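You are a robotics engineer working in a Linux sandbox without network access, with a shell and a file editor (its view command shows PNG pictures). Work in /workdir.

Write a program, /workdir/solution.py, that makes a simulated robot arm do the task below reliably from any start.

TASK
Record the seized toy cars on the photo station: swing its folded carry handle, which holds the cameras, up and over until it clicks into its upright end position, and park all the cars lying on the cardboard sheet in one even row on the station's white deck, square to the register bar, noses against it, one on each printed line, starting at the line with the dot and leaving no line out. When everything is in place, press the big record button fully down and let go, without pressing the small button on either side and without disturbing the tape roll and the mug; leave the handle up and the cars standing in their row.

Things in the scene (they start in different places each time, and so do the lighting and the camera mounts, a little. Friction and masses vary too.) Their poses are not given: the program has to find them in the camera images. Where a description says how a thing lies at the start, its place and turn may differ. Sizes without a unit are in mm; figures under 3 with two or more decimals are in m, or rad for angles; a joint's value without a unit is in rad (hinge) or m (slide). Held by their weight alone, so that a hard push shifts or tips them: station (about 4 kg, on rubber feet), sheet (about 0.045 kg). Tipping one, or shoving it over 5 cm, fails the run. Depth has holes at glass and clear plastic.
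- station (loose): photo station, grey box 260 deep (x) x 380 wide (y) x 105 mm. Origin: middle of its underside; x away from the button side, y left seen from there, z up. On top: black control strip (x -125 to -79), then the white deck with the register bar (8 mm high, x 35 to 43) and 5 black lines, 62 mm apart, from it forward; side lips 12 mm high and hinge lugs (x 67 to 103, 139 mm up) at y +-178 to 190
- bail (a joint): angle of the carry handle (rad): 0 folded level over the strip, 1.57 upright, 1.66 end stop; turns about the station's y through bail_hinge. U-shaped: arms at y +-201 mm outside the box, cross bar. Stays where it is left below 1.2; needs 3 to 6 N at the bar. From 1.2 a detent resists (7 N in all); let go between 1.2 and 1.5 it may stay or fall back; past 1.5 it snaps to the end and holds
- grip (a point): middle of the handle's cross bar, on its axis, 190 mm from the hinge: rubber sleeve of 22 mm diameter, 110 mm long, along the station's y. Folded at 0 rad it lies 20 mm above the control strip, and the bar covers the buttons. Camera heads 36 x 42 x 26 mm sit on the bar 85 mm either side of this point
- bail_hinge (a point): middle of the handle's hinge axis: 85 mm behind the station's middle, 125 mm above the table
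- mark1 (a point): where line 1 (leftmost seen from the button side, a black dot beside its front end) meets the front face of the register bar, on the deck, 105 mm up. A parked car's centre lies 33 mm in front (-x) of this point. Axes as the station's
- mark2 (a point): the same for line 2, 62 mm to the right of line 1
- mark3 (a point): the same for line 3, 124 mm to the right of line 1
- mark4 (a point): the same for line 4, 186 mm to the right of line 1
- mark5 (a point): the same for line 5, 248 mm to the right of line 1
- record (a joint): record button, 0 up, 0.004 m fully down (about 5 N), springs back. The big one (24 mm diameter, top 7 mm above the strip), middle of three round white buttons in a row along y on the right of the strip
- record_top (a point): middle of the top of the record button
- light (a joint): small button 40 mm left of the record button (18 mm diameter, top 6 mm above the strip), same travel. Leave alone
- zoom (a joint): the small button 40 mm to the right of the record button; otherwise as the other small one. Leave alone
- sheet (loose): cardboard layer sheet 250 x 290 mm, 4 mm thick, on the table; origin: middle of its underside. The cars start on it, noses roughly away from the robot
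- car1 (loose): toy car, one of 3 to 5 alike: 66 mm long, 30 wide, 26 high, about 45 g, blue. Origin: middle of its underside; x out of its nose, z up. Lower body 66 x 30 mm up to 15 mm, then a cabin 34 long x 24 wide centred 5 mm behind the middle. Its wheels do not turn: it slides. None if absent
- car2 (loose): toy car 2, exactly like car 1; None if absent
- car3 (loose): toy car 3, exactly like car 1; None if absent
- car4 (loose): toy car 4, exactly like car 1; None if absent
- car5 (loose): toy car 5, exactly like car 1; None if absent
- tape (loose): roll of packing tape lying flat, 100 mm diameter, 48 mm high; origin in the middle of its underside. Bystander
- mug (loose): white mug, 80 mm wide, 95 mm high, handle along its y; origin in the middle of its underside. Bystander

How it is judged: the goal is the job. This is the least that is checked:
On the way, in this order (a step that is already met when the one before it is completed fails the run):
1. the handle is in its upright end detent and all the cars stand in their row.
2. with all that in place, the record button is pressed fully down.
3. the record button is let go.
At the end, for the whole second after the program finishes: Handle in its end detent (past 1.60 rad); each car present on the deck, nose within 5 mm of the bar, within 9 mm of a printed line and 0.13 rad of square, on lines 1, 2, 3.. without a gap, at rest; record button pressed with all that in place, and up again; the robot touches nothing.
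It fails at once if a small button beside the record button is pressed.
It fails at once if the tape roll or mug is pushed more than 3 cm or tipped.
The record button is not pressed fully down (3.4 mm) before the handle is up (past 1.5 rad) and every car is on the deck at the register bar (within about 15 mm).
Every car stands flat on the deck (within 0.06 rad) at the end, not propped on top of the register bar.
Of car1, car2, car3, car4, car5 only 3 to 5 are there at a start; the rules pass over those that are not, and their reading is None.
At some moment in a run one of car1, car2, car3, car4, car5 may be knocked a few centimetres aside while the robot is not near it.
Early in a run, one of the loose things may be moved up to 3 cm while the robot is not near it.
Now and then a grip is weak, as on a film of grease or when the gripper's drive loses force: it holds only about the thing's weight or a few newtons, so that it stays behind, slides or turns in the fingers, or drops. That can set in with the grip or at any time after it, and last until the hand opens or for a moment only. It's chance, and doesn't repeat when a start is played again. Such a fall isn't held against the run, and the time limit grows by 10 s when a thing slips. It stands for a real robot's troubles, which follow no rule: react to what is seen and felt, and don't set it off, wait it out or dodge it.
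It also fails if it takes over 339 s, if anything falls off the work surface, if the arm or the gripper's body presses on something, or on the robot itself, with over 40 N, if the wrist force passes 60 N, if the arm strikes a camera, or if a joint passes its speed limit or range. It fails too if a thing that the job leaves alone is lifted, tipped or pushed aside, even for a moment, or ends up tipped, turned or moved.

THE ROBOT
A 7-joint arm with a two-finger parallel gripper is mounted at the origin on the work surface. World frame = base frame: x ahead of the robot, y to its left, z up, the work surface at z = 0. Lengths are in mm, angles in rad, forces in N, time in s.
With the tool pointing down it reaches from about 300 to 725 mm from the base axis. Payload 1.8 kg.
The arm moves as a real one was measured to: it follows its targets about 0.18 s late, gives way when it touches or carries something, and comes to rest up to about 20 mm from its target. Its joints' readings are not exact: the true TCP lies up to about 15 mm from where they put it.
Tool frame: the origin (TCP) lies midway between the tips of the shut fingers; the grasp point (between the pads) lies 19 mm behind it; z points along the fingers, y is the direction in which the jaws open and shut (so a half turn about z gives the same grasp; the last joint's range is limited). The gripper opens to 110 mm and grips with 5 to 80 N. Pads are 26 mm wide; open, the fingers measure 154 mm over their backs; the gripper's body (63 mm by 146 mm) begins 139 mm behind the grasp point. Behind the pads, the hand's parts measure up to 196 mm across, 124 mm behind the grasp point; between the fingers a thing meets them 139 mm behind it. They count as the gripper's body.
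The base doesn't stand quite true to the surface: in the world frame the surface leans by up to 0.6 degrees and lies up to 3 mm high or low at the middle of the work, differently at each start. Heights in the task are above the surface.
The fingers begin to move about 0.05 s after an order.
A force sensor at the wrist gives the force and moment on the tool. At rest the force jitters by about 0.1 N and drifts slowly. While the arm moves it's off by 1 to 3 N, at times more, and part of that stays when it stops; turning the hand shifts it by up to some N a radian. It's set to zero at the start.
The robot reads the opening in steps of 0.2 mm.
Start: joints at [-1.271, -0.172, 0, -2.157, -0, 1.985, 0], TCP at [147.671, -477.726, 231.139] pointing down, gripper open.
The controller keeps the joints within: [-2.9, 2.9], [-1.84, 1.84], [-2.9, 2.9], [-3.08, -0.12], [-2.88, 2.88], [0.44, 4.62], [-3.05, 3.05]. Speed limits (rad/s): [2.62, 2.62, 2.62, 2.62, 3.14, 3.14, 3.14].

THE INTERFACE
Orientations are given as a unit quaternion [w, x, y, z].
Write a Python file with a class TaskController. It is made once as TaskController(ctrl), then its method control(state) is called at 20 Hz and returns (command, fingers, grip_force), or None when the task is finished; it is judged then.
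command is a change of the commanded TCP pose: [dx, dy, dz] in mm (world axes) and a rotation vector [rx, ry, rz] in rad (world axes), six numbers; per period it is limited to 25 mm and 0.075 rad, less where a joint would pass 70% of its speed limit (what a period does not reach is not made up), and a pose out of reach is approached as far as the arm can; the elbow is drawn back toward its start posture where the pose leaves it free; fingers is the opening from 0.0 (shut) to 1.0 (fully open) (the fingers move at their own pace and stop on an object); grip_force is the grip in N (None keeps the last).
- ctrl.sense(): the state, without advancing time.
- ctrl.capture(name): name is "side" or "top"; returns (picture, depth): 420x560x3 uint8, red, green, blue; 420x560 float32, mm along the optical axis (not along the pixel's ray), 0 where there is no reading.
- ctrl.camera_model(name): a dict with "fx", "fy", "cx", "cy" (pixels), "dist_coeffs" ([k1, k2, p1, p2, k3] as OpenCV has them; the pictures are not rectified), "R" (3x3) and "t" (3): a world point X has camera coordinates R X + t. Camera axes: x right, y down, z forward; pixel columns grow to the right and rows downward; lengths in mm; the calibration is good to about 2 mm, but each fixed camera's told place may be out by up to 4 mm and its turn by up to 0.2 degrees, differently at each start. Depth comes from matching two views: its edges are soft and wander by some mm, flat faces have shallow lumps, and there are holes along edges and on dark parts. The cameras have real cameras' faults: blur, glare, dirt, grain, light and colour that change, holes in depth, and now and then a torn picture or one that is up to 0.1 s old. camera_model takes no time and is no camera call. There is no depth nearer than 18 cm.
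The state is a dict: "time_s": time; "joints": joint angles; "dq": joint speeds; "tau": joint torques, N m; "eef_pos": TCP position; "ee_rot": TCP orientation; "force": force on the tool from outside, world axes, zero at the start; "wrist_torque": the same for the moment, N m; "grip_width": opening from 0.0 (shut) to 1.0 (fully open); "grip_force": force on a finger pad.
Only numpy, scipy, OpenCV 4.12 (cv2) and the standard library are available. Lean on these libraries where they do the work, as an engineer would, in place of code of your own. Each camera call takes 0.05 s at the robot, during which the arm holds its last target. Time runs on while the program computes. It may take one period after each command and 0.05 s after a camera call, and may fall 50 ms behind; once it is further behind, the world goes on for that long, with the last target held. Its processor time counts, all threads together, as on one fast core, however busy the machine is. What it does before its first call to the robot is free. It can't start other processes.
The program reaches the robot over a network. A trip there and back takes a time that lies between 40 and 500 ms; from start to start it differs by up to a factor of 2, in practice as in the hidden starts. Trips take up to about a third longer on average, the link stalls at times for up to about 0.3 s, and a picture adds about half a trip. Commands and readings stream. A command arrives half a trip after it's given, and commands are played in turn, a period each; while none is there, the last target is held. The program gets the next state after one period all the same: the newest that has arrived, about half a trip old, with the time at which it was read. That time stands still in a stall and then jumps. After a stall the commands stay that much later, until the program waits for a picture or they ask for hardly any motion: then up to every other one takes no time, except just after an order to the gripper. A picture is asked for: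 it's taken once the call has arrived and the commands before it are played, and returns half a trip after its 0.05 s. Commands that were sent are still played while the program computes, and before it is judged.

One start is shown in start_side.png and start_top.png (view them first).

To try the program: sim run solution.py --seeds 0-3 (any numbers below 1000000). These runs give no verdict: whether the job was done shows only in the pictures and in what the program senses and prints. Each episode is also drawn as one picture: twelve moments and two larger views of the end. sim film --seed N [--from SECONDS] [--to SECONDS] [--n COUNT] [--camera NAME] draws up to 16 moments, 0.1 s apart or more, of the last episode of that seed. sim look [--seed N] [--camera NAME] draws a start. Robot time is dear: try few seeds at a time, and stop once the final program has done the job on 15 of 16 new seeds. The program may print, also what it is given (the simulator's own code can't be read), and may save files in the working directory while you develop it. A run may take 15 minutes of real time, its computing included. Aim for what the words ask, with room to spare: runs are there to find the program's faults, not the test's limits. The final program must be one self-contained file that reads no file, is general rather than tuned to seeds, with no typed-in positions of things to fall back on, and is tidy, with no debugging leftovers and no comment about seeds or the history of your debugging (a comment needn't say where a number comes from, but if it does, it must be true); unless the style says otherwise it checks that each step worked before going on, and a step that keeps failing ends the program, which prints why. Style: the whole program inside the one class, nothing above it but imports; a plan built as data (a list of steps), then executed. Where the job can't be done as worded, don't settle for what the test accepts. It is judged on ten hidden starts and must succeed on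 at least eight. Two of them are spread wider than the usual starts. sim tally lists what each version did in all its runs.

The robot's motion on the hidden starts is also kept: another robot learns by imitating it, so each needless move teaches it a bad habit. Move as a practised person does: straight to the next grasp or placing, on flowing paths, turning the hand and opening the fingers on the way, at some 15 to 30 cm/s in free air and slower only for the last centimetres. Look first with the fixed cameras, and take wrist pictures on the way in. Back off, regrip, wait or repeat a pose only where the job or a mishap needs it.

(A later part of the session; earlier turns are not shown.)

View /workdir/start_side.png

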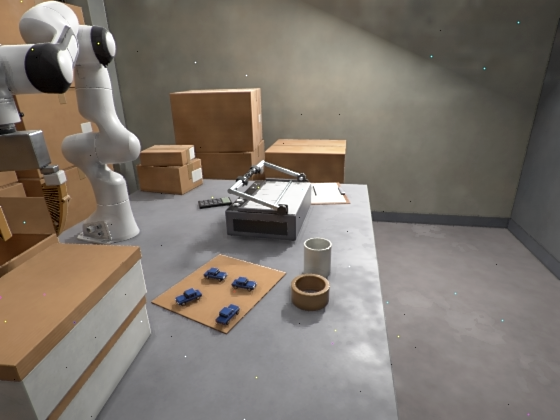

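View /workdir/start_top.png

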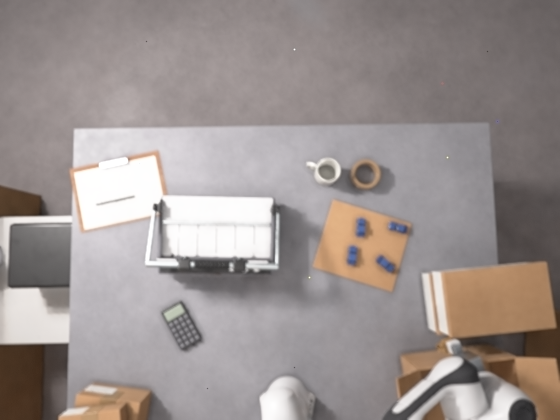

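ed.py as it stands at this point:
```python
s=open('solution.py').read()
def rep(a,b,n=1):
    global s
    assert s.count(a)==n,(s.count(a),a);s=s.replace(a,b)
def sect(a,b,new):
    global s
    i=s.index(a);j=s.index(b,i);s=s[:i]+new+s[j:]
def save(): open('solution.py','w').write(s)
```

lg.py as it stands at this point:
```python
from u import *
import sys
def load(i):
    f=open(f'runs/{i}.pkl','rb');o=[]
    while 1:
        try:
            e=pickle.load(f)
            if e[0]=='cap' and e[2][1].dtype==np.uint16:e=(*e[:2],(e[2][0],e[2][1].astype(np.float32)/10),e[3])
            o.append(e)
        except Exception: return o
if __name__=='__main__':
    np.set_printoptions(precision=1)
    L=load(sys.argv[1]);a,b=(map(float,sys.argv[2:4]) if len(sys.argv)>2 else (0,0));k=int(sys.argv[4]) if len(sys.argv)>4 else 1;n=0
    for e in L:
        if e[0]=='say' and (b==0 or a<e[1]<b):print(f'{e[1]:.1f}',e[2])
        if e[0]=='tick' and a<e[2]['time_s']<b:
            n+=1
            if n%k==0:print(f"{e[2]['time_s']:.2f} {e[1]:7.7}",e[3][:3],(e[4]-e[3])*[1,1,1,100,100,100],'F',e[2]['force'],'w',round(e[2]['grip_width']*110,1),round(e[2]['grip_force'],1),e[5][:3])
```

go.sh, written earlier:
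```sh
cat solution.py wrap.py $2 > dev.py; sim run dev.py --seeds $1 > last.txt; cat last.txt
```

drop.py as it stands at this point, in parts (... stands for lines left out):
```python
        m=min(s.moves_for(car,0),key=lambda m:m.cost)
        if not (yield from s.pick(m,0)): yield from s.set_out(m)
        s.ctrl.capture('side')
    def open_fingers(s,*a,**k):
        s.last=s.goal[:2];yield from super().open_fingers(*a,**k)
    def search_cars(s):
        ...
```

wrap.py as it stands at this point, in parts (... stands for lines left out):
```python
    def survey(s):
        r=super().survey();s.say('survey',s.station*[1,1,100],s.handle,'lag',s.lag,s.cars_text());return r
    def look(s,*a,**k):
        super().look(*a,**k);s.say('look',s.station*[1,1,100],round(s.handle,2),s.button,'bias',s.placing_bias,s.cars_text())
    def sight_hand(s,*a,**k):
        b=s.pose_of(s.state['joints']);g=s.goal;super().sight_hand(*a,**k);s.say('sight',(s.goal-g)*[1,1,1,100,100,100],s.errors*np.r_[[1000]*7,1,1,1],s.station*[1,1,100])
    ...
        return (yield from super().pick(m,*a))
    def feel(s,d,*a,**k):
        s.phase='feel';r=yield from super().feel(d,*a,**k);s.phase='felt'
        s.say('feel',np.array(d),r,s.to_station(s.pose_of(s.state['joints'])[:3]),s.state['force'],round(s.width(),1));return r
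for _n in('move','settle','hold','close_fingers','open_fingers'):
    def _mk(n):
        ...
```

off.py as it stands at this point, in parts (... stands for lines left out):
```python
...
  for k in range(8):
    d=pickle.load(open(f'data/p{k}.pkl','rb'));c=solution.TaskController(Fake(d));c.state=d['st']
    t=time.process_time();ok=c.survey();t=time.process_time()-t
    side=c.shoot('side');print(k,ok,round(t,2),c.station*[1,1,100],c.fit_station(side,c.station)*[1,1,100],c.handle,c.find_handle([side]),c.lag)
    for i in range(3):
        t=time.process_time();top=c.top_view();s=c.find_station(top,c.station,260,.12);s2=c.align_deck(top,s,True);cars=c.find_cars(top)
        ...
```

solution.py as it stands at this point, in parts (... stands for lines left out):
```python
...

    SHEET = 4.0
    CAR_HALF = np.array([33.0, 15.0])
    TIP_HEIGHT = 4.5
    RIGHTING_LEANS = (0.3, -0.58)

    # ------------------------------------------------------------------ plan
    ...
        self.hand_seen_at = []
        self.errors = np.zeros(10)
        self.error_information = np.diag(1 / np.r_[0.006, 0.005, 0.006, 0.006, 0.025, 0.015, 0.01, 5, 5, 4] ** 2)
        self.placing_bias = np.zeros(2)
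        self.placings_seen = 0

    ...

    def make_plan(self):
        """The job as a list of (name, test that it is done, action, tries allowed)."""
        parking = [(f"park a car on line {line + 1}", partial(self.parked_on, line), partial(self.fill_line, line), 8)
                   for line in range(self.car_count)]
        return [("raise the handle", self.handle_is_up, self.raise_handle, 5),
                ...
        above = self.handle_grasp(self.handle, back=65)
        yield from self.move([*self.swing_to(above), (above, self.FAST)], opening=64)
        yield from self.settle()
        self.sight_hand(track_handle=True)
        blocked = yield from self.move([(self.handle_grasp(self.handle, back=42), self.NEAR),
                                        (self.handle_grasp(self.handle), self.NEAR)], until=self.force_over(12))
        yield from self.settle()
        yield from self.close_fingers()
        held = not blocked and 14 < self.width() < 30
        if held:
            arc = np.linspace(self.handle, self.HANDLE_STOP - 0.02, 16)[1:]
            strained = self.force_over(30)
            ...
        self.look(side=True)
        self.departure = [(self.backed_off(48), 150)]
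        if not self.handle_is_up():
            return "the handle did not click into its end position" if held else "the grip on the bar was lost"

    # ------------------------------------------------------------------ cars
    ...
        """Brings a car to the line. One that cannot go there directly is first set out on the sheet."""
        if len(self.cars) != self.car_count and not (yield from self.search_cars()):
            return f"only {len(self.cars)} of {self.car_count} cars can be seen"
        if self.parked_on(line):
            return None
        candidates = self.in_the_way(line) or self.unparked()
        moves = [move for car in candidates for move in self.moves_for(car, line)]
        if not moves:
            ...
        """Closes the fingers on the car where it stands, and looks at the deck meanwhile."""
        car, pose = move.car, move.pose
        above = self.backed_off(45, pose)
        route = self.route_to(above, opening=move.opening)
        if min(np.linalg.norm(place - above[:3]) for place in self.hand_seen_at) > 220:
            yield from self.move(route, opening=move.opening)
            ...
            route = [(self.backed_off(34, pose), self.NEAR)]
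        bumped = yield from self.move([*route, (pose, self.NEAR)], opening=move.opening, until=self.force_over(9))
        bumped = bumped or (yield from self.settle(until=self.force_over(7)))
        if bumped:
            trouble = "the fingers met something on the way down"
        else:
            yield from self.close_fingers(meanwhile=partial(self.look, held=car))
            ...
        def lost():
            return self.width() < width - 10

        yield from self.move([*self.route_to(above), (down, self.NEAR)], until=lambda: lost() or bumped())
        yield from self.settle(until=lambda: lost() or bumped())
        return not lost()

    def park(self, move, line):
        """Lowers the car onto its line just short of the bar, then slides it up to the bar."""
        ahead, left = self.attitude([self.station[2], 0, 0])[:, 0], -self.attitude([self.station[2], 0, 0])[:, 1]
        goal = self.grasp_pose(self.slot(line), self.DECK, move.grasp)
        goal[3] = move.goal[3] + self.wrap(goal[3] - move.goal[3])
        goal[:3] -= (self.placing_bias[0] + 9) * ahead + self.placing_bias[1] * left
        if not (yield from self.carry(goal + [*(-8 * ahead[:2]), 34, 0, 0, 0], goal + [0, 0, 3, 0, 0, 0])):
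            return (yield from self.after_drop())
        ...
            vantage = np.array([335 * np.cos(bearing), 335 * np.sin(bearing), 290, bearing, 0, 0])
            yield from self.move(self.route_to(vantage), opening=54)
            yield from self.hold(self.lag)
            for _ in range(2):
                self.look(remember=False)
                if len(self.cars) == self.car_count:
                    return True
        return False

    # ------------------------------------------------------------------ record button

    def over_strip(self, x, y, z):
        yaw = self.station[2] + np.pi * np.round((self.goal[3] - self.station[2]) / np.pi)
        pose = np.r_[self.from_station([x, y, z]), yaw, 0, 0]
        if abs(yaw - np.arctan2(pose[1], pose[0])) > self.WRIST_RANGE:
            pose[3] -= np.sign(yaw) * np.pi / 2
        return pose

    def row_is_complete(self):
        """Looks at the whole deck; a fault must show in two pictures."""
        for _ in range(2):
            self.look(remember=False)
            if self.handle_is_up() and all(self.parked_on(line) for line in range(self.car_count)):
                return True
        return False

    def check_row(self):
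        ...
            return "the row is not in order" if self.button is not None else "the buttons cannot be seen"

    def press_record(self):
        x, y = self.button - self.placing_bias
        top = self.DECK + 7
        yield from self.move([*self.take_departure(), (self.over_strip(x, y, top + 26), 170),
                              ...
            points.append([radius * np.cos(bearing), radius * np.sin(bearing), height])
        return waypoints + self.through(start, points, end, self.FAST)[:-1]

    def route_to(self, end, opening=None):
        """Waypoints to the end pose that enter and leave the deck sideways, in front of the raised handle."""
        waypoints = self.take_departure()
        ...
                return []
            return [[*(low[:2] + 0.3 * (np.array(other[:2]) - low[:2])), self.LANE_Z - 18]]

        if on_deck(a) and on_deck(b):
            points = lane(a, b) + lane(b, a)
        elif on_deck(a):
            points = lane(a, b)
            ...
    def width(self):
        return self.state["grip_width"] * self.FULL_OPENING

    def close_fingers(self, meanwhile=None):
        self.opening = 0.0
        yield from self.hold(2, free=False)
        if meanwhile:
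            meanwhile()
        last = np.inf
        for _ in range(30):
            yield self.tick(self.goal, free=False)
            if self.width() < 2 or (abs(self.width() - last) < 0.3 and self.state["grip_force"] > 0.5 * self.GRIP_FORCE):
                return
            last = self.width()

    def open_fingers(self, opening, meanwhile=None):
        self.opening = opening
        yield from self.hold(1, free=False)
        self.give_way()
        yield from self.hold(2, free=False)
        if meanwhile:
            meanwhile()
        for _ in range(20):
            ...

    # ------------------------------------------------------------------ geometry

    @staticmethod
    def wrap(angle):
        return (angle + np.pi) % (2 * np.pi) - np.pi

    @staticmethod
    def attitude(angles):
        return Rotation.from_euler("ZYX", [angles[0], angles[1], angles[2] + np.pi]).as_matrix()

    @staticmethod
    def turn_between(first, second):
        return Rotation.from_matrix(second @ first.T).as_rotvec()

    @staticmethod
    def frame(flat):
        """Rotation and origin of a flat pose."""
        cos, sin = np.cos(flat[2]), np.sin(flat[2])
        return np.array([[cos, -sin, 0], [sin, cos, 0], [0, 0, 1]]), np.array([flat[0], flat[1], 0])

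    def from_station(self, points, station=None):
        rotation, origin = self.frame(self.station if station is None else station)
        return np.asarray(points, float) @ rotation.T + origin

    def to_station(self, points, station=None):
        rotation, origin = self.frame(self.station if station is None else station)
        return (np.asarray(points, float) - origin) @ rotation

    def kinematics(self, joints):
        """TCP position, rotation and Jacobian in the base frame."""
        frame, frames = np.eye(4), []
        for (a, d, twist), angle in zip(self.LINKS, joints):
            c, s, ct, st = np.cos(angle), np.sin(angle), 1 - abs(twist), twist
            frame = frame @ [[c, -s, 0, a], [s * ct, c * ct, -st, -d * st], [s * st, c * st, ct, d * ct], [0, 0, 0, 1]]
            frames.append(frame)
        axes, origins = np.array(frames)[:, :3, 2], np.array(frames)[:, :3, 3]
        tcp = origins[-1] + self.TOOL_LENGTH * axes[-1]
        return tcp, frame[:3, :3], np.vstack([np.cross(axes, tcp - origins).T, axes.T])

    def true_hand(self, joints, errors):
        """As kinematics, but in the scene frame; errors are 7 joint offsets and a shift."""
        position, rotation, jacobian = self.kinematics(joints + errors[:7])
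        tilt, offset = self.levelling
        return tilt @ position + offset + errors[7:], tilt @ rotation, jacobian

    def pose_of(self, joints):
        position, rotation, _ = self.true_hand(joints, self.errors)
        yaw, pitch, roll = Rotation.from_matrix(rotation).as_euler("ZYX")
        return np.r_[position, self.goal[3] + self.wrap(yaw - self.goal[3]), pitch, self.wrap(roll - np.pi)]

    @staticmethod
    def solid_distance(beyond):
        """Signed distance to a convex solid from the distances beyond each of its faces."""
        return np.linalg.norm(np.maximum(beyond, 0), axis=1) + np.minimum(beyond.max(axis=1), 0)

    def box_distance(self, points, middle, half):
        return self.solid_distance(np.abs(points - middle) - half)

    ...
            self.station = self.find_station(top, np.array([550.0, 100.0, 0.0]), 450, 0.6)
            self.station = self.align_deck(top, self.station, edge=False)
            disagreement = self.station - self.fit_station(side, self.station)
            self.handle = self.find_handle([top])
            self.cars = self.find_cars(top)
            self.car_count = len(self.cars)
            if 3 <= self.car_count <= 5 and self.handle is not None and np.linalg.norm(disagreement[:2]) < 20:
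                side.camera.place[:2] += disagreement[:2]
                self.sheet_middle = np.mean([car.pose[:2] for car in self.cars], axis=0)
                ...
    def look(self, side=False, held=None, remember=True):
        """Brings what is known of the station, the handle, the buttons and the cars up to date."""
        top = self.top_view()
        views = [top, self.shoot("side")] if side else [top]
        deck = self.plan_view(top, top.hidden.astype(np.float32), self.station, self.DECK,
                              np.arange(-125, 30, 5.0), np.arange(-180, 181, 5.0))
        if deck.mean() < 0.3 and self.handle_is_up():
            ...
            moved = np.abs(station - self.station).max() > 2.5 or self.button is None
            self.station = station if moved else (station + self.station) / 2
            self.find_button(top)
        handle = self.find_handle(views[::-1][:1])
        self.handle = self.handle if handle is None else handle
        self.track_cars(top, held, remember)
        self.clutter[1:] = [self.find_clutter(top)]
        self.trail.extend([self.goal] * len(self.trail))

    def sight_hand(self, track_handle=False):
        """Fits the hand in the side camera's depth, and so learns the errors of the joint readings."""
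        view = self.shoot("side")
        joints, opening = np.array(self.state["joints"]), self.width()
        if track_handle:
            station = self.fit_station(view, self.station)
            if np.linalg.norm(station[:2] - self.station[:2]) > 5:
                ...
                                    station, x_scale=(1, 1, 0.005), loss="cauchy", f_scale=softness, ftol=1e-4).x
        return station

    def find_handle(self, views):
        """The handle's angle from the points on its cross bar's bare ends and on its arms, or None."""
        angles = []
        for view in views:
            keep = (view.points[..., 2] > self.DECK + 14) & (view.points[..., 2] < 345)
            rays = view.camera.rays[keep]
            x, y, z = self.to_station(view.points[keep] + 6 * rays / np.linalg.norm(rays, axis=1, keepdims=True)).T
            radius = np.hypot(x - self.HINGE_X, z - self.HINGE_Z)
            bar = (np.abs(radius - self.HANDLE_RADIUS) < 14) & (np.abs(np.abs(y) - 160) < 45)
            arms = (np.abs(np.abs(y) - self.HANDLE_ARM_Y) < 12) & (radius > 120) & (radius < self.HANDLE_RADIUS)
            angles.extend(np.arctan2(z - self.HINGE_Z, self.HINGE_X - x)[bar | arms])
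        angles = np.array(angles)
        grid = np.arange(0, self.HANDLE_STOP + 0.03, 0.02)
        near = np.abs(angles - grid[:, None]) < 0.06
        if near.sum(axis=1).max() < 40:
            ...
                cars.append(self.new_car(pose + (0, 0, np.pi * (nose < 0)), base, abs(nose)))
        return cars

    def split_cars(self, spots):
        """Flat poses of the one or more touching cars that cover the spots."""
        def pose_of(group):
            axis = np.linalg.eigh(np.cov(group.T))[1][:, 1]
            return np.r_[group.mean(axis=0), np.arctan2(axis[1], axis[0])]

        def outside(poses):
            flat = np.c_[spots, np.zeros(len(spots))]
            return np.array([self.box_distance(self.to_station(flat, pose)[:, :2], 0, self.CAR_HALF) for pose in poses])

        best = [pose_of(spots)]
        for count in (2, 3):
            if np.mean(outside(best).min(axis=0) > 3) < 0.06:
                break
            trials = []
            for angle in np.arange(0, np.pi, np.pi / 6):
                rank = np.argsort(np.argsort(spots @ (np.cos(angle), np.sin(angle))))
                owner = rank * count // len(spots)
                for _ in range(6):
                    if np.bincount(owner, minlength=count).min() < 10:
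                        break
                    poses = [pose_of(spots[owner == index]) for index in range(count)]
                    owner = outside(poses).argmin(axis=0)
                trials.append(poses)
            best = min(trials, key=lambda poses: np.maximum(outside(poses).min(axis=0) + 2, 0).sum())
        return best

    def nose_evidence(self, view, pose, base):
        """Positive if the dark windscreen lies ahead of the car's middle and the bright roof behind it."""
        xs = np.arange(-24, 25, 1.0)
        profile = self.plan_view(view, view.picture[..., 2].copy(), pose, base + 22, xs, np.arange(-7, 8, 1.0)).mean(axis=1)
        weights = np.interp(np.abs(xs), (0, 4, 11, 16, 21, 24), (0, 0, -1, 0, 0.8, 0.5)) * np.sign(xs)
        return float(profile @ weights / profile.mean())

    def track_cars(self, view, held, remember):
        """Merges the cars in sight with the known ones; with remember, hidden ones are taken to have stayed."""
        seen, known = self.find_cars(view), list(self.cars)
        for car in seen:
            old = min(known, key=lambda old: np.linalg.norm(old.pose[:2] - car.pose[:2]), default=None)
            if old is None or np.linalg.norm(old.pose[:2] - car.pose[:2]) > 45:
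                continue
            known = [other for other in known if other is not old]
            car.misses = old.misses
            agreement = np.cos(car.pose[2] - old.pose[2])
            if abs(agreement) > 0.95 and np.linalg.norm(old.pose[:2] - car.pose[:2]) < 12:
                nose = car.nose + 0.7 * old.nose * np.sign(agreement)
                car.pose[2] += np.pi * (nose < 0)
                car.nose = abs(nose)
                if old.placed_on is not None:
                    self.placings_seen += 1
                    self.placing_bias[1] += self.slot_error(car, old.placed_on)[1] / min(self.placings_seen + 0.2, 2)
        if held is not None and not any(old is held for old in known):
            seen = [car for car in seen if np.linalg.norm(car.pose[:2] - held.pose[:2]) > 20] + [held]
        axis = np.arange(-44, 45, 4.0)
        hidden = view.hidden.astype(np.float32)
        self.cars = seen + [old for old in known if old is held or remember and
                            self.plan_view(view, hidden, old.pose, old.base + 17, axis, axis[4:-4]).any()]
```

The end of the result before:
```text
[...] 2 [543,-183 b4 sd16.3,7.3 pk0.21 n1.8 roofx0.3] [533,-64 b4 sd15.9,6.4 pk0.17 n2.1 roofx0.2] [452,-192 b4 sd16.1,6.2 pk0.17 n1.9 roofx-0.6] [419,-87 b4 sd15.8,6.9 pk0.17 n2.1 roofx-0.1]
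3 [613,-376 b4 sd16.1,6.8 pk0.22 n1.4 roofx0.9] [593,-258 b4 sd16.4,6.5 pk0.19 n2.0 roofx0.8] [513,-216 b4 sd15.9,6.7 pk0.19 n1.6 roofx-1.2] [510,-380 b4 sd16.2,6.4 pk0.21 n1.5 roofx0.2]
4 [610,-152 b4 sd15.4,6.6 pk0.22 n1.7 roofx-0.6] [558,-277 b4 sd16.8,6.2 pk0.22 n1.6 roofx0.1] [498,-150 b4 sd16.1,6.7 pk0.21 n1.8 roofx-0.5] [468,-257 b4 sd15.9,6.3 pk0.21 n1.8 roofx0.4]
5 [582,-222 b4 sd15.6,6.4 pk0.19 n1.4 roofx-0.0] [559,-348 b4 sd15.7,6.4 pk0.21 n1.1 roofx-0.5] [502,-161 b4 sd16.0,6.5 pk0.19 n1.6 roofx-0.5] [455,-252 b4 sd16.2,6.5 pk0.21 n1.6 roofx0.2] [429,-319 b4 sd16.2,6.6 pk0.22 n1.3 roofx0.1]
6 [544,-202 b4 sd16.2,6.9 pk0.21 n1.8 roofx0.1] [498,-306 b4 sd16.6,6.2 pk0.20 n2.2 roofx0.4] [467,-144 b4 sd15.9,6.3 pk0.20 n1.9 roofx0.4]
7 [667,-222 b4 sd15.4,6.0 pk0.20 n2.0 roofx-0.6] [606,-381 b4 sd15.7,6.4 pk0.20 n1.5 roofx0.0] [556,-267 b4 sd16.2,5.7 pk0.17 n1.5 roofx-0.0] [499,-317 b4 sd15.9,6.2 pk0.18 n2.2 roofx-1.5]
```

```bash
cd /workdir; python3 - <<'E'
from ed import *
import ed
sect("    @staticmethod\n    def new_car","    def split_cars",'''    @staticmethod
    def new_car(pose, base, nose, upright=True, placed_on=None):
        """A car: its flat pose, the height it stands on, and the evidence that the heading is its nose's.

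        For a car on its side the heading is the one that has the roof on the left.
        """
        return SimpleNamespace(pose=pose, base=base, nose=nose, upright=upright, on_side=False, placed_on=placed_on,
                               size=np.inf, looks=1, misses=0)

    def find_cars(self, view):
        """The cars that are wholly in sight."""
        peak = cv2.dilate(cv2.GaussianBlur(view.blue, (0, 0), 1), np.ones((11, 11)))
        height = cv2.blur(view.height, (5, 5))
        raised = (height > 6) & (height < 50) | (height > self.DECK + 2)
        blue = (view.blue > 0.5 * peak) & (peak > 0.055) & raised & ~view.hidden
        count, labels, stats, _ = cv2.connectedComponentsWithStats(blue.astype(np.uint8))
        cut_off = set(labels[cv2.dilate(view.hidden.astype(np.uint8), np.ones((3, 3))) > 0])
        cars = []
        for label in range(1, count):
            if label in cut_off or not 25 < stats[label, cv2.CC_STAT_AREA] < 1200:
                continue
            blob = labels == label
            top = np.median(view.height[blob])
            base = self.DECK if top > 75 else self.SHEET
            rays = view.camera.rays[blob]
            spots = view.camera.place + rays * (base + 17 - view.camera.place[2]) / rays[:, 2:]
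            if 7 < top - base < 45 and 220 < np.hypot(*spots.mean(axis=0)[:2]) < 900:
                cars += [self.describe_car(view, pose, base, group, np.median(peak[blob]))
                         for pose, group in self.split_cars(spots)]
        return cars

    def describe_car(self, view, pose, base, spots, blueness):
        """Tells nose from tail by the dark windscreen ahead of the bright roof, and sees if the car has tumbled.

        On its side a car's blue patch is small and bulges at the cabin; on its roof it shows no windscreen.
        """
        along, across, _ = self.to_station(spots, pose).T
        bulge = -np.polyfit(along / 30, across, 2)[0]
        if along.std() < 13 or (abs(bulge) > 2.2 and across.std() < 6.2):
            car = self.new_car(pose + (0, 0, np.pi * (bulge < 0)), base, 0.0, upright=False)
            car.on_side = True
        else:
            xs = np.arange(-24, 25, 1.0)
            profile = self.plan_view(view, view.picture, pose, base + 22, xs, np.arange(-7, 8, 1.0))[..., 2].mean(axis=1)
            weights = np.interp(np.abs(xs), (0, 4, 11, 16, 21, 24), (0, 0, -1, 0, 0.8, 0.5)) * np.sign(xs)
            nose = profile @ weights / profile.mean() * 0.2 / blueness
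            car = self.new_car(pose + (0, 0, np.pi * (nose < 0)), base, abs(nose), upright=abs(nose) > self.WINDSCREEN)
        car.size = len(spots) * blueness
        return car

''')
i=ed.s.index("    def split_cars");ed.s=ed.s[:i]+'''    def split_cars(self, spots):
        """The (flat pose, spots) of each of the one or more touching cars that cover the spots."""
        def pose_of(group):
            axis = np.linalg.eigh(np.cov(group[:, :2].T))[1][:, 1]
            return np.r_[group[:, :2].mean(axis=0), np.arctan2(axis[1], axis[0])]

        def outside(cars):
            return np.array([self.box_distance(self.to_station(spots, pose)[:, :2], 0, self.CAR_HALF) for pose, _ in cars])

        best = [(pose_of(spots), spots)]
        for count in (2, 3):
            if np.mean(outside(best).min(axis=0) > 3) < 0.06 or len(spots) < 50 * count:
                break
            trials = []
            for angle in np.arange(0, np.pi, np.pi / 6):
                owner = np.argsort(np.argsort(spots @ (np.cos(angle), np.sin(angle), 0))) * count // len(spots)
                for _ in range(6):
                    if np.bincount(owner, minlength=count).min() < 25:
                        break
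                    cars = [(pose_of(spots[owner == index]), spots[owner == index]) for index in range(count)]
                    owner = outside(cars).argmin(axis=0)
                trials.append(cars)
            best = min(trials, key=lambda cars: np.maximum(outside(cars).min(axis=0) + 2, 0).sum())
        return best

    def track_cars(self, view, held, remember):
        """Merges the cars in sight with the known ones; with remember, hidden ones are taken to have stayed."""
        seen = sorted(self.find_cars(view), key=lambda car: -car.size)
        known = [car for car in self.cars if car is not held]
        if held:
            seen = [held] + [car for car in seen if np.linalg.norm(car.pose[:2] - held.pose[:2]) > 25]
        for car in seen:
            gaps = [np.linalg.norm(old.pose[:2] - car.pose[:2]) for old in known]
            if car is not held and min(gaps, default=np.inf) < 25:
                self.inherit(car, known.pop(int(np.argmin(gaps))))
        hidden, axis = view.hidden.astype(np.float32), np.arange(-44, 45, 4.0)
        unseen = [old for old in known
                  if remember and self.plan_view(view, hidden, old.pose, old.base + 17, axis, axis[4:-4]).any()]
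        self.cars = ([car for car in seen if not car.on_side] + unseen + [car for car in seen if car.on_side])[:self.car_count]

    def inherit(self, car, old):
        """Hands what was known of a car on to its new sighting, and learns from where a placed car ended up."""
        car.misses = old.misses
        agreement = np.cos(car.pose[2] - old.pose[2])
        if abs(agreement) < 0.95 or np.linalg.norm(old.pose[:2] - car.pose[:2]) > 14:
            return
        car.looks = old.looks + 1
        if not (car.on_side or old.on_side):
            weight = min(old.looks, 3)
            nose = (car.nose + weight * old.nose * np.sign(agreement)) / (1 + weight)
            car.pose[2] += np.pi * (nose < 0)
            car.nose, car.upright = abs(nose), old.upright or abs(nose) > self.WINDSCREEN
        if old.placed_on is not None:
            self.placings_seen += 1
            self.side_error += self.slot_error(car, old.placed_on)[1] / min(self.placings_seen + 0.3, 2.5)
'''
rep("    TIP_HEIGHT = 4.5\n","    WINDSCREEN = 0.75\n    TIP_HEIGHT = 4.5\n")
rep("self.placing_bias = np.zeros(2)","self.side_error = -2.5")
rep('''        ahead, left = self.attitude([self.station[2], 0, 0])[:, 0], -self.attitude([self.station[2], 0, 0])[:, 1]
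''','''        ahead, left, _ = self.frame(self.station)[0].T
''')
rep("(self.placing_bias[0] + 9) * ahead + self.placing_bias[1] * left","9 * ahead + self.side_error * left")
rep("x, y = self.button - self.placing_bias","x, y = self.button - (0, self.side_error)")
rep('''            self.cars = self.find_cars(top)
            self.car_count = len(self.cars)
''','''            self.cars = [self.new_car(car.pose, car.base, car.nose) for car in self.find_cars(top)
                         if car.base == self.SHEET and not car.on_side]
            self.car_count = len(self.cars)
''')
rep('''        if self.parked_on(line):
            return None
        candidates''','''        for _ in range(2):
            if any(not car.upright and car.looks < 3 for car in self.cars):
                self.look()
        if self.parked_on(line):
            return None
        candidates''')
sect("        yaw = self.station[2] + np.pi * np.round","    def row_is_complete",'''        """Hand pose at a point of the station, square to it if that needs little turning."""
        point = self.from_station([x, y, z])
        bearing = np.arctan2(point[1], point[0])
        yaw = self.station[2] + np.pi * np.round((self.goal[3] - self.station[2]) / np.pi)
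        return np.r_[point, bearing + np.clip(yaw - bearing, -self.WRIST_RANGE, self.WRIST_RANGE), 0, 0]

''')
sect("    def close_fingers","    def open_fingers",'''    def close_fingers(self, meanwhile=None):
        """Closes the fingers until they stop. False if they hold nothing firmly."""
        start, self.opening = self.width(), 0.0
        yield from self.hold(2, free=False)
        if meanwhile:
            meanwhile()
        width, since = self.width(), self.state["time_s"]
        for _ in range(30):
            if self.state["grip_force"] > 0.8 * self.GRIP_FORCE and width < start - 2:
                return True
            if abs(self.width() - width) > 0.3:
                width, since = self.width(), self.state["time_s"]
            elif width < start - 2 and self.state["time_s"] > since + 0.2:
                break
            yield self.tick(self.goal, free=False)
        return self.state["grip_force"] > 0.3 * self.GRIP_FORCE

''')
rep('''        yield from self.close_fingers()
        held = not blocked and 14 < self.width() < 30
''','''        held = not blocked and (yield from self.close_fingers()) and 14 < self.width() < 30
''')
rep('''else "the grip on the bar was lost"''','''else "the bar was not held"''')
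sect("        if bumped:\n            trouble","    def park(",'''        firm = not bumped and (yield from self.close_fingers(meanwhile=partial(self.look, held=car)))
        on_car = abs(self.width() + 2.5 - 2 * self.CAR_HALF[int(move.opening < 66)]) < 7.5
        blocked = move.parks and self.in_the_way(line, held=car)
        if firm and on_car and not blocked:
            along = (self.pose_of(self.state["joints"]) - pose)[:2] @ (np.cos(car.pose[2]), np.sin(car.pose[2]))
            move.grasp = np.add(move.grasp, (0, 0, along))
            self.cars = [other for other in self.cars if other is not car]
            self.row_checked = self.recorded = self.finished = False
            self.departure = [(self.backed_off(40, pose), 150)]
            return None
        yield from self.open_fingers(move.opening)
        self.departure = [(self.backed_off(45), 150)]
        if on_car and not bumped:
            return "another car has come onto the line" if blocked else "the grip on the car was weak"
        car.misses += 1
        yield from self.search_cars()
        return "the fingers met something on the way down" if bumped else "the car was not between the fingers"

    def carry(self, above, down):
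        """Takes the held car to just over its place. False if it was lost on the way."""
        width = self.width()
        bumped = self.force_over(10)

        def lost():
            return self.width() < width - 10

        for _ in range(2):
            stopped = yield from self.move([*self.route_to(above), (down, self.NEAR)], until=lambda: lost() or bumped())
            if not stopped:
                yield from self.settle(until=lambda: lost() or bumped())
            if lost() or np.linalg.norm((self.goal - down)[:2]) < 15:
                break
            yield from self.move([(self.goal + [0, 0, 30, 0, 0, 0], self.NEAR)])
        return not lost()

''')
rep("def route_to(self, end, opening=None):","def route_to(self, end):")
rep("self.route_to(above, opening=move.opening)","self.route_to(above)")
rep('''        if on_deck(a) and on_deck(b):
''','''        if np.linalg.norm(a - b) < 20 and abs(start[3] - end[3]) < 0.3:
            points = []
        elif on_deck(a) and on_deck(b):
''')
rep('''    def find_handle(self, views):
        """The handle's angle from the points on its cross bar's bare ends and on its arms, or None."""
''','''    def find_handle(self, view):
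        """The handle's angle from the points on its cross bar's bare ends and on its arms, or None."""
''')
sect("        angles = []\n        for view in views","        grid = np.arange(0, self.HANDLE_STOP",'''        keep = (view.points[..., 2] > self.DECK + 14) & (view.points[..., 2] < 345)
        rays = view.camera.rays[keep]
        x, y, z = self.to_station(view.points[keep] + 6 * rays / np.linalg.norm(rays, axis=1, keepdims=True)).T
        radius = np.hypot(x - self.HINGE_X, z - self.HINGE_Z)
        bar = (np.abs(radius - self.HANDLE_RADIUS) < 14) & (np.abs(np.abs(y) - 160) < 45)
        arms = (np.abs(np.abs(y) - self.HANDLE_ARM_Y) < 12) & (radius > 120) & (radius < self.HANDLE_RADIUS)
        angles = np.arctan2(z - self.HINGE_Z, self.HINGE_X - x)[bar | arms]
''')
rep("self.find_handle([top])","self.find_handle(top)")
rep('''        views = [top, self.shoot("side")] if side else [top]
''','')
rep('''        handle = self.find_handle(views[::-1][:1])
        self.handle = self.handle if handle is None else handle
''','''        handle = self.find_handle(self.shoot("side") if side else top)
        if handle is not None and (side or not remember):
            self.handle = handle
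''')
rep("partial(self.fill_line, line), 8)","partial(self.fill_line, line), 9)")
rep("def sight_hand(self, track_handle=False):","def sight_hand(self, track_station=False):")
rep("if track_handle:","if track_station:")
rep("track_handle=True","track_station=True")
save()
E
sed -i 's/s.placing_bias/round(s.side_error,1)/; s/np.array(d),r,/np.array(d),bool(r),/' wrap.py
sed -i 's/c.find_handle(\[side\])/c.find_handle(side)/' off.py
cat > drop.py <<'E'

_T=TaskController
class TaskController(_T):
    def make_plan(s):
        s.k=0;p=super().make_plan()
        return p[:1]+[("tip",lambda:s.k>=3,s.tip,9)]+p[1:]
    def tip(s):
        if s.k in(0,2): car=min([c for c in s.cars if c.upright],key=lambda c:np.hypot(*c.pose[:2]))
        else:
            car=min(s.cars,key=lambda c:np.linalg.norm(c.pose[:2]-s.last))
            if np.cos(car.pose[2]+1.3)<0: car.pose[2]+=np.pi
        s.k+=1;car.upright=False;s.RIGHTING_LEANS=(.45,-.72) if s.k!=2 else (.3,-.58)
        m=min(s.moves_for(car,0),key=lambda m:m.cost)
        if not (yield from s.pick(m,0)): yield from s.set_out(m)
        s.RIGHTING_LEANS=_T.RIGHTING_LEANS
    def open_fingers(s,*a,**k):
        s.last=s.goal[:2];yield from super().open_fingers(*a,**k)
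E
python3 off.py | grep -A1 True | cut -c1-150;  sh go.sh 2-2 drop.py;  for i in $(grep -oP 'ID \K\d+' last.txt); do echo == $i; python3 lg.py $i | cut -c1-260; done
```

```text
0 True 0.28 [554.58 246.61 -12.  ] [554.9  246.31 -11.45] 0.15337420858791814 0.16501843141599296 4
    [-2.11 -0.75  0.  ] [-1.14  0.09  0.  ] [(-55, np.float64(1.46)), (141, np.float64(2.2)), (7, np.float64(1.69)), (163, np.float64(1.88)), (-7, np.
--
1 True 0.24 [526.67 283.08 -10.  ] [527.4  283.89 -10.15] 0.1882163717243624 0.19500414763819413 4
    [-0.3  -2.99  0.  ] [ 1.73 -0.34 -0.5 ] [(-169, np.float64(1.38)), (154, np.float64(1.85)), (-47, np.float64(2.2))] 0.083
--
2 True 0.18 [547.17 219.21 -10.  ] [546.68 219.28 -10.46] 0.09100029296171747 0.09836442614430382 4
    [-0.18 -1.99  1.  ] [ 1.72 -0.43 -1.  ] [(27, np.float64(1.65)), (141, np.float64(2.28)), (81, np.float64(2.04)), (92, np.float64(2.25))] 0.063
--
3 True 0.27 [558.51 264.42   2.  ] [559.04 264.4    1.37] 0.07415138887373207 0.09457599517393812 4
    [ 0.04 -2.    0.  ] [-2.09  0.02  0.  ] [(-127, np.float64(1.21)), (78, np.float64(2.05)), (-43, np.float64(1.57)), (-68, np.float64(1.34))] 0.097
--
4 True 0.19 [512.06 264.3   12.  ] [509.61 263.7   11.02] 0.01108869278191365 0.03235731370206815 4
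    [ 0.16 -0.99 -1.  ] [ 3.88  0.15 -1.5 ] [(-47, np.float64(1.48)), (-155, np.float64(1.45)), (76, np.float64(1.61)), (81, np.float64(1.62))] 0.076
--
5 True 0.22 [612.42 108.81  -5.5 ] [613.15 109.05  -4.41] 0.31354193650700257 0.32802411062890147 4
    [0. 0. 0.] [ 4.98 -0.32  0.  ] [(-179, np.float64(1.4)), (-59, np.float64(1.05)), (-46, np.float64(1.62)), (-161, np.float64(1.52)), (-175, np.flo
--
6 True 0.17 [580.81 209.21  -7.  ] [580.57 209.6   -5.87] 0.05568389583844346 0.06764472665487052 4
    [0. 0. 1.] [ 0.7  -0.04  0.5 ] [(47, np.float64(1.62)), (102, np.float64(2.11)), (47, np.float64(1.79))] 0.067
--
7 True 0.2 [543.24 182.13  -3.  ] [542.36 182.35  -2.65] 0.14822741745974838 0.17231207519608868 4
    [0. 0. 1.] [2.35 0.05 0.  ] [(149, np.float64(1.99)), (-9, np.float64(1.38)), (-56, np.float64(1.64)), (140, np.float64(2.18))] 0.085
seed 2: ran (91.03 s, 0.72 s of it while the program computed)
  peaks (forces smoothed over 0.04 s; joint_speed as a share of its limit): {'wrist_N': 13.97, 'joint_speed': 0.49}
  printed:
    ID 35107
    65.5 s, park a car on line 1: a car had to be set out on the sheet for another grip.
    Done: handle up, 3 cars parked, record pressed.
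seed 2 drawn, picture: /workdir/pics/film_21_2.png
1 run
== 35107
0.4 survey [526.7 283.1 -10. ] 0.1882163717243624 lag 4 [ 502.4 -185.1 -169.8]n1.4 [ 487.  -268.3  154.7]n1.7 [ 463.2 -111.2  313.7]n1.9
5.1 sight [-5.7  8.3  0.  -1.2  1.5 -1.9] [ 0.8  0.7  0.8  0.1 26.3 -5.5  1.9  0.1  2.5  0.7] [526.7 283.1 -10. ]
7.0 closed 19.2 24.997255727648735 [-0.4 -0.3 -0.8  0.1 -0.1 -0.2] [-0.4 -1.1  0.3]
10.6 look [526.7 283.1 -10. ] 1.64 None bias -2.5 [ 501.8 -184.9 -169. ]n1.6 [ 462.1 -110.2  312. ]n1.9 [ 486.8 -267.5  154.4]n1.7
10.6 pick [ 460.2 -112.    14.8 -137.3  -25.7    0. ] (-1.5707963267948966, np.float64(-0.45), 0) 88 False 16.0
14.0 sight [ 1.9  0.8 -0.3  0.4 -0.  -0.2] [ 3.6  0.8  3.4 -0.3 27.4 -6.9  2.8  2.3  0.3  0.7] [526.7 283.1 -10. ]
15.6 look [528.  282.7 -10.5] 1.64 [-106.  -95.] bias -2.5 [ 462.1 -110.2  312. ]n1.9TUMBLED [ 501.2 -184.5 -169. ]n1.4 [ 488.2 -268.   153.7]n1.8
15.6 closed 62.7 24.997539650648832 [-1.5  0.4  0.4  0.1 -0.1 -0.2] [-0.3  0.3  0.6]
19.4 feel [ 0  0 -1] True [  92.5 -499.5   16.9] [-2.7  1.2  5.8] 62.7
19.8 look [528.1 282.8 -10.5] 1.64 [-106.  -95.] bias -2.5 [ 501.2 -184.5 -169. ]n1.4 [ 501.  -273.7  306.7]n0.0TUMBLED [ 566.3 -226.9  112.2]n0.0TUMBLED
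23.6 look [528.  282.7 -10.5] 1.62 [-106.  -95.] bias -2.5 [ 502.  -184.9 -168.4]n1.4 [ 487.3 -268.   154.4]n1.7 [ 561.5 -225.6  111.5]n0.0TUMBLED
23.6 pick [ 559.8 -226.3   12.6   21.3   17.1    0. ] (1.5707963267948966, np.float64(0.3), 0) 88 False 2.4
26.5 look [528.  282.8 -10.5] 1.62 [-106.  -95.] bias -2.5 [ 487.7 -267.9  155.4]n1.7 [ 502.  -184.9 -168.4]n1.4 [ 561.5 -225.6  291.5]n0.0TUMBLED
26.5 closed 63.7 24.994793918326685 [ 1.8 -1.1  1.5 -0.2 -0.3 -0.3] [0.1 0.8 2.3]
30.3 feel [ 0  0 -1] True [  80.2 -385.4   14.7] [-0.7  0.3  2.1] 63.7
30.7 look [528.1 282.7 -10.5] 1.62 [-106.  -95.] bias -2.5 [ 487.7 -267.9  155.4]n1.7 [ 502.  -184.9 -168.4]n1.4 [ 570.  -107.2  105.5]n0.0TUMBLED
33.8 look [528.  282.7 -10.5] 1.62 [-106.  -95.] bias -2.5 [628.  -93.5 276.9]n1.4 [ 487.3 -267.7  154.7]n1.7 [ 505.5 -183.9  171.7]n1.8
33.8 pick [ 505.9 -181.3   14.8  -97.8   25.7    0. ] (1.5707963267948966, np.float64(0.45), 0) 88 False 44.0
36.6 look [528.  282.8 -10.5] 1.62 [-106.  -95.] bias -2.5 [ 505.5 -183.9  171.7]n1.8TUMBLED [628.5 -93.7 279. ]n1.9 [ 487.3 -267.7  154.7]n1.7
36.6 closed 63.0 24.994047292275354 [-2.2 -0.8 -0.5 -0.2 -1.  -0.4] [-0.2 -0.7  1.3]
39.8 look [528.  282.8 -10.5] 1.62 [-106.  -95.] bias -2.5 [627.8 -92.8 278. ]n1.8 [ 487.  -267.8  154.4]n1.7 [ 501.5 -183.8  173.4]n1.5
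39.8 pick [627.8 -92.8   8.5 -81.6   0.    0. ] (0, 0, 0) 54 True 19.0
43.0 look [528.  282.7 -10.5] 1.62 [-106.  -95.] bias -2.5 [627.8 -92.8 278. ]n1.8 [ 487.1 -268.   154.2]n1.7 [ 501.5 -183.8  173.4]n1.5
43.0 closed 25.9 24.996586851775646 [-0.6 -0.5 -0.9 -0.  -0.4 -0.1] [-0.2 -0.1  1.2]
47.7 feel [ 1.  -0.1  0. ] True [  2.  125.9 111.8] [-4.2  0.2  1.3] 26.4
47.7 feel [ 0  0 -1] True [  2.  125.9 111.8] [-4.2  0.2  1.3] 26.4
48.1 look [527.7 282.9 -10.2] 1.62 [-106.  -94.] bias -2.5 [ 499.9 -183.2  174.6]n1.6 [ 487.3 -267.4  154.1]n1.8
48.1 pick [ 499.9 -183.2    8.5   -5.4    0.     0. ] (3.141592653589793, 0, 0) 54 True 25.1
52.4 look [527.6 282.9 -10.2] 1.62 [-106.  -94.] bias -2.5 [ 499.9 -183.2  174.6]n1.6 L1[-29.   31.1  -3.5]n2.3 [ 487.3 -267.4  154.1]n1.8
52.4 closed 26.9 24.963867142796516 [-1.1  0.6 -0.9 -0.  -0.1  0.2] [-0.6  0.5  2.2]
57.2 feel [ 1.  -0.1  0. ] True [  4.6  63.3 109.9] [-3.6 -0.2  1. ] 26.9
57.2 feel [ 0  0 -1] True [  4.6  63.3 109.9] [-3.6 -0.2  1. ] 26.9
57.6 look [527.6 282.9 -10.2] 1.62 [-106.  -94.] bias -2.5 [ 486.7 -267.7  154.9]n1.8 L1[-29.   31.1  -3.5]n2.3
57.6 pick [516.6 440.  109.5  81.7   0.    0. ] (1.5707963267948966, 0, 0) 88 False 8.0
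60.8 look [527.7 282.9  -9.7] 1.62 [-107.  -95.] bias -4.8 L1[-28.3  31.2  -4. ]n2.3 L2[-0.6 -3.  -0.1]n1.7 [ 487.3 -267.8  153.9]n1.8
60.8 closed 62.7 24.998114705085754 [ 1.  -0.8 -0.2 -0.3 -0.1 -0.6] [-0.2  0.3  0.1]
65.1 feel [ 0  0 -1] True [  -2.5 -431.9    6.5] [-3.   1.3  7.3] 62.7
65.5 look [527.9 282.8 -10. ] 1.62 [-106.  -94.] bias -4.8 L2[-0.5 -3.9 -3.5]n1.7 [ 487.3 -267.8  153.9]n1.8
65.5 pick [ 484.2 -148.2    8.5    0.     0.     0. ] (0, 0, 0) 54 True 51.1
68.6 look [527.9 282.8 -10.2] 1.62 [-106.  -94.] bias -4.8 [ 484.2 -148.2    0. ]n2.3 L2[-1.2 -3.6 -1. ]n1.8 [ 487.3 -267.8  153.9]n1.8
68.6 closed 26.9 24.99914512038231 [ 0.   0.2 -0.5 -0.4 -0.3 -0.2] [-0.2  0.3 -0.2]
73.1 feel [ 1.  -0.1  0. ] True [  0.5 127.6 110.6] [-3.6  0.2  1.3] 26.9
73.1 feel [ 0  0 -1] True [  0.5 127.6 110.6] [-3.6  0.2  1.3] 26.9
73.6 look [527.8 282.9 -10. ] 1.62 [-106.  -94.] bias -4.8 [ 487.8 -267.9  156.3]n1.7 L2[-0.9 -3.6 -1.3]n1.8
73.6 pick [ 487.8 -267.9    8.5  -23.6    0.     0. ] (3.141592653589793, 0, 0) 54 True 50.0
78.2 look [528.  282.8 -10.2] 1.62 [-106.  -94.] bias -5.6 [ 487.8 -267.9  156.3]n1.7 L2[-1.  -3.6 -3.2]n1.8 L1[-1.2 -1.8 -2.5]n2.4
78.2 closed 26.9 24.986482188105583 [-1.   0.9 -0.4  0.1 -0.1  0.2] [-0.6  0.6  3.8]
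83.2 feel [ 1.  -0.1  0. ] True [  4.7   4.5 110. ] [-3.9  0.2  1.4] 26.9
83.2 feel [ 0  0 -1] True [  4.7   4.5 110. ] [-3.9  0.2  1.4] 26.9
83.6 look [528.  282.8 -10.2] 1.62 [-106.  -94.] bias -5.6 L2[-1.  -3.6 -3.2]n1.8 L1[-1.2 -1.8 -2.5]n2.4
85.6 look [527.9 282.8 -10.2] 1.62 [-106.  -94.] bias -5.3 L3[-1.5  0.7 -4.2]n1.9 L2[-0.9 -3.7 -2.3]n1.8 L1[-1.3 -2.1 -0.8]n2.4
87.8 feel [ 0  0 -1] True [-105.5  -88.9  106. ] [-1.5 -0.9  7.7] 6.0
89.7 look [528.  282.9 -10.2] 1.62 [-106.  -95.] bias -5.3 L2[-0.9 -4.  -3.6]n1.8 L3[-1.3  0.8 -5. ]n2.0 L1[-1.  -2.  -2.7]n2.3
```

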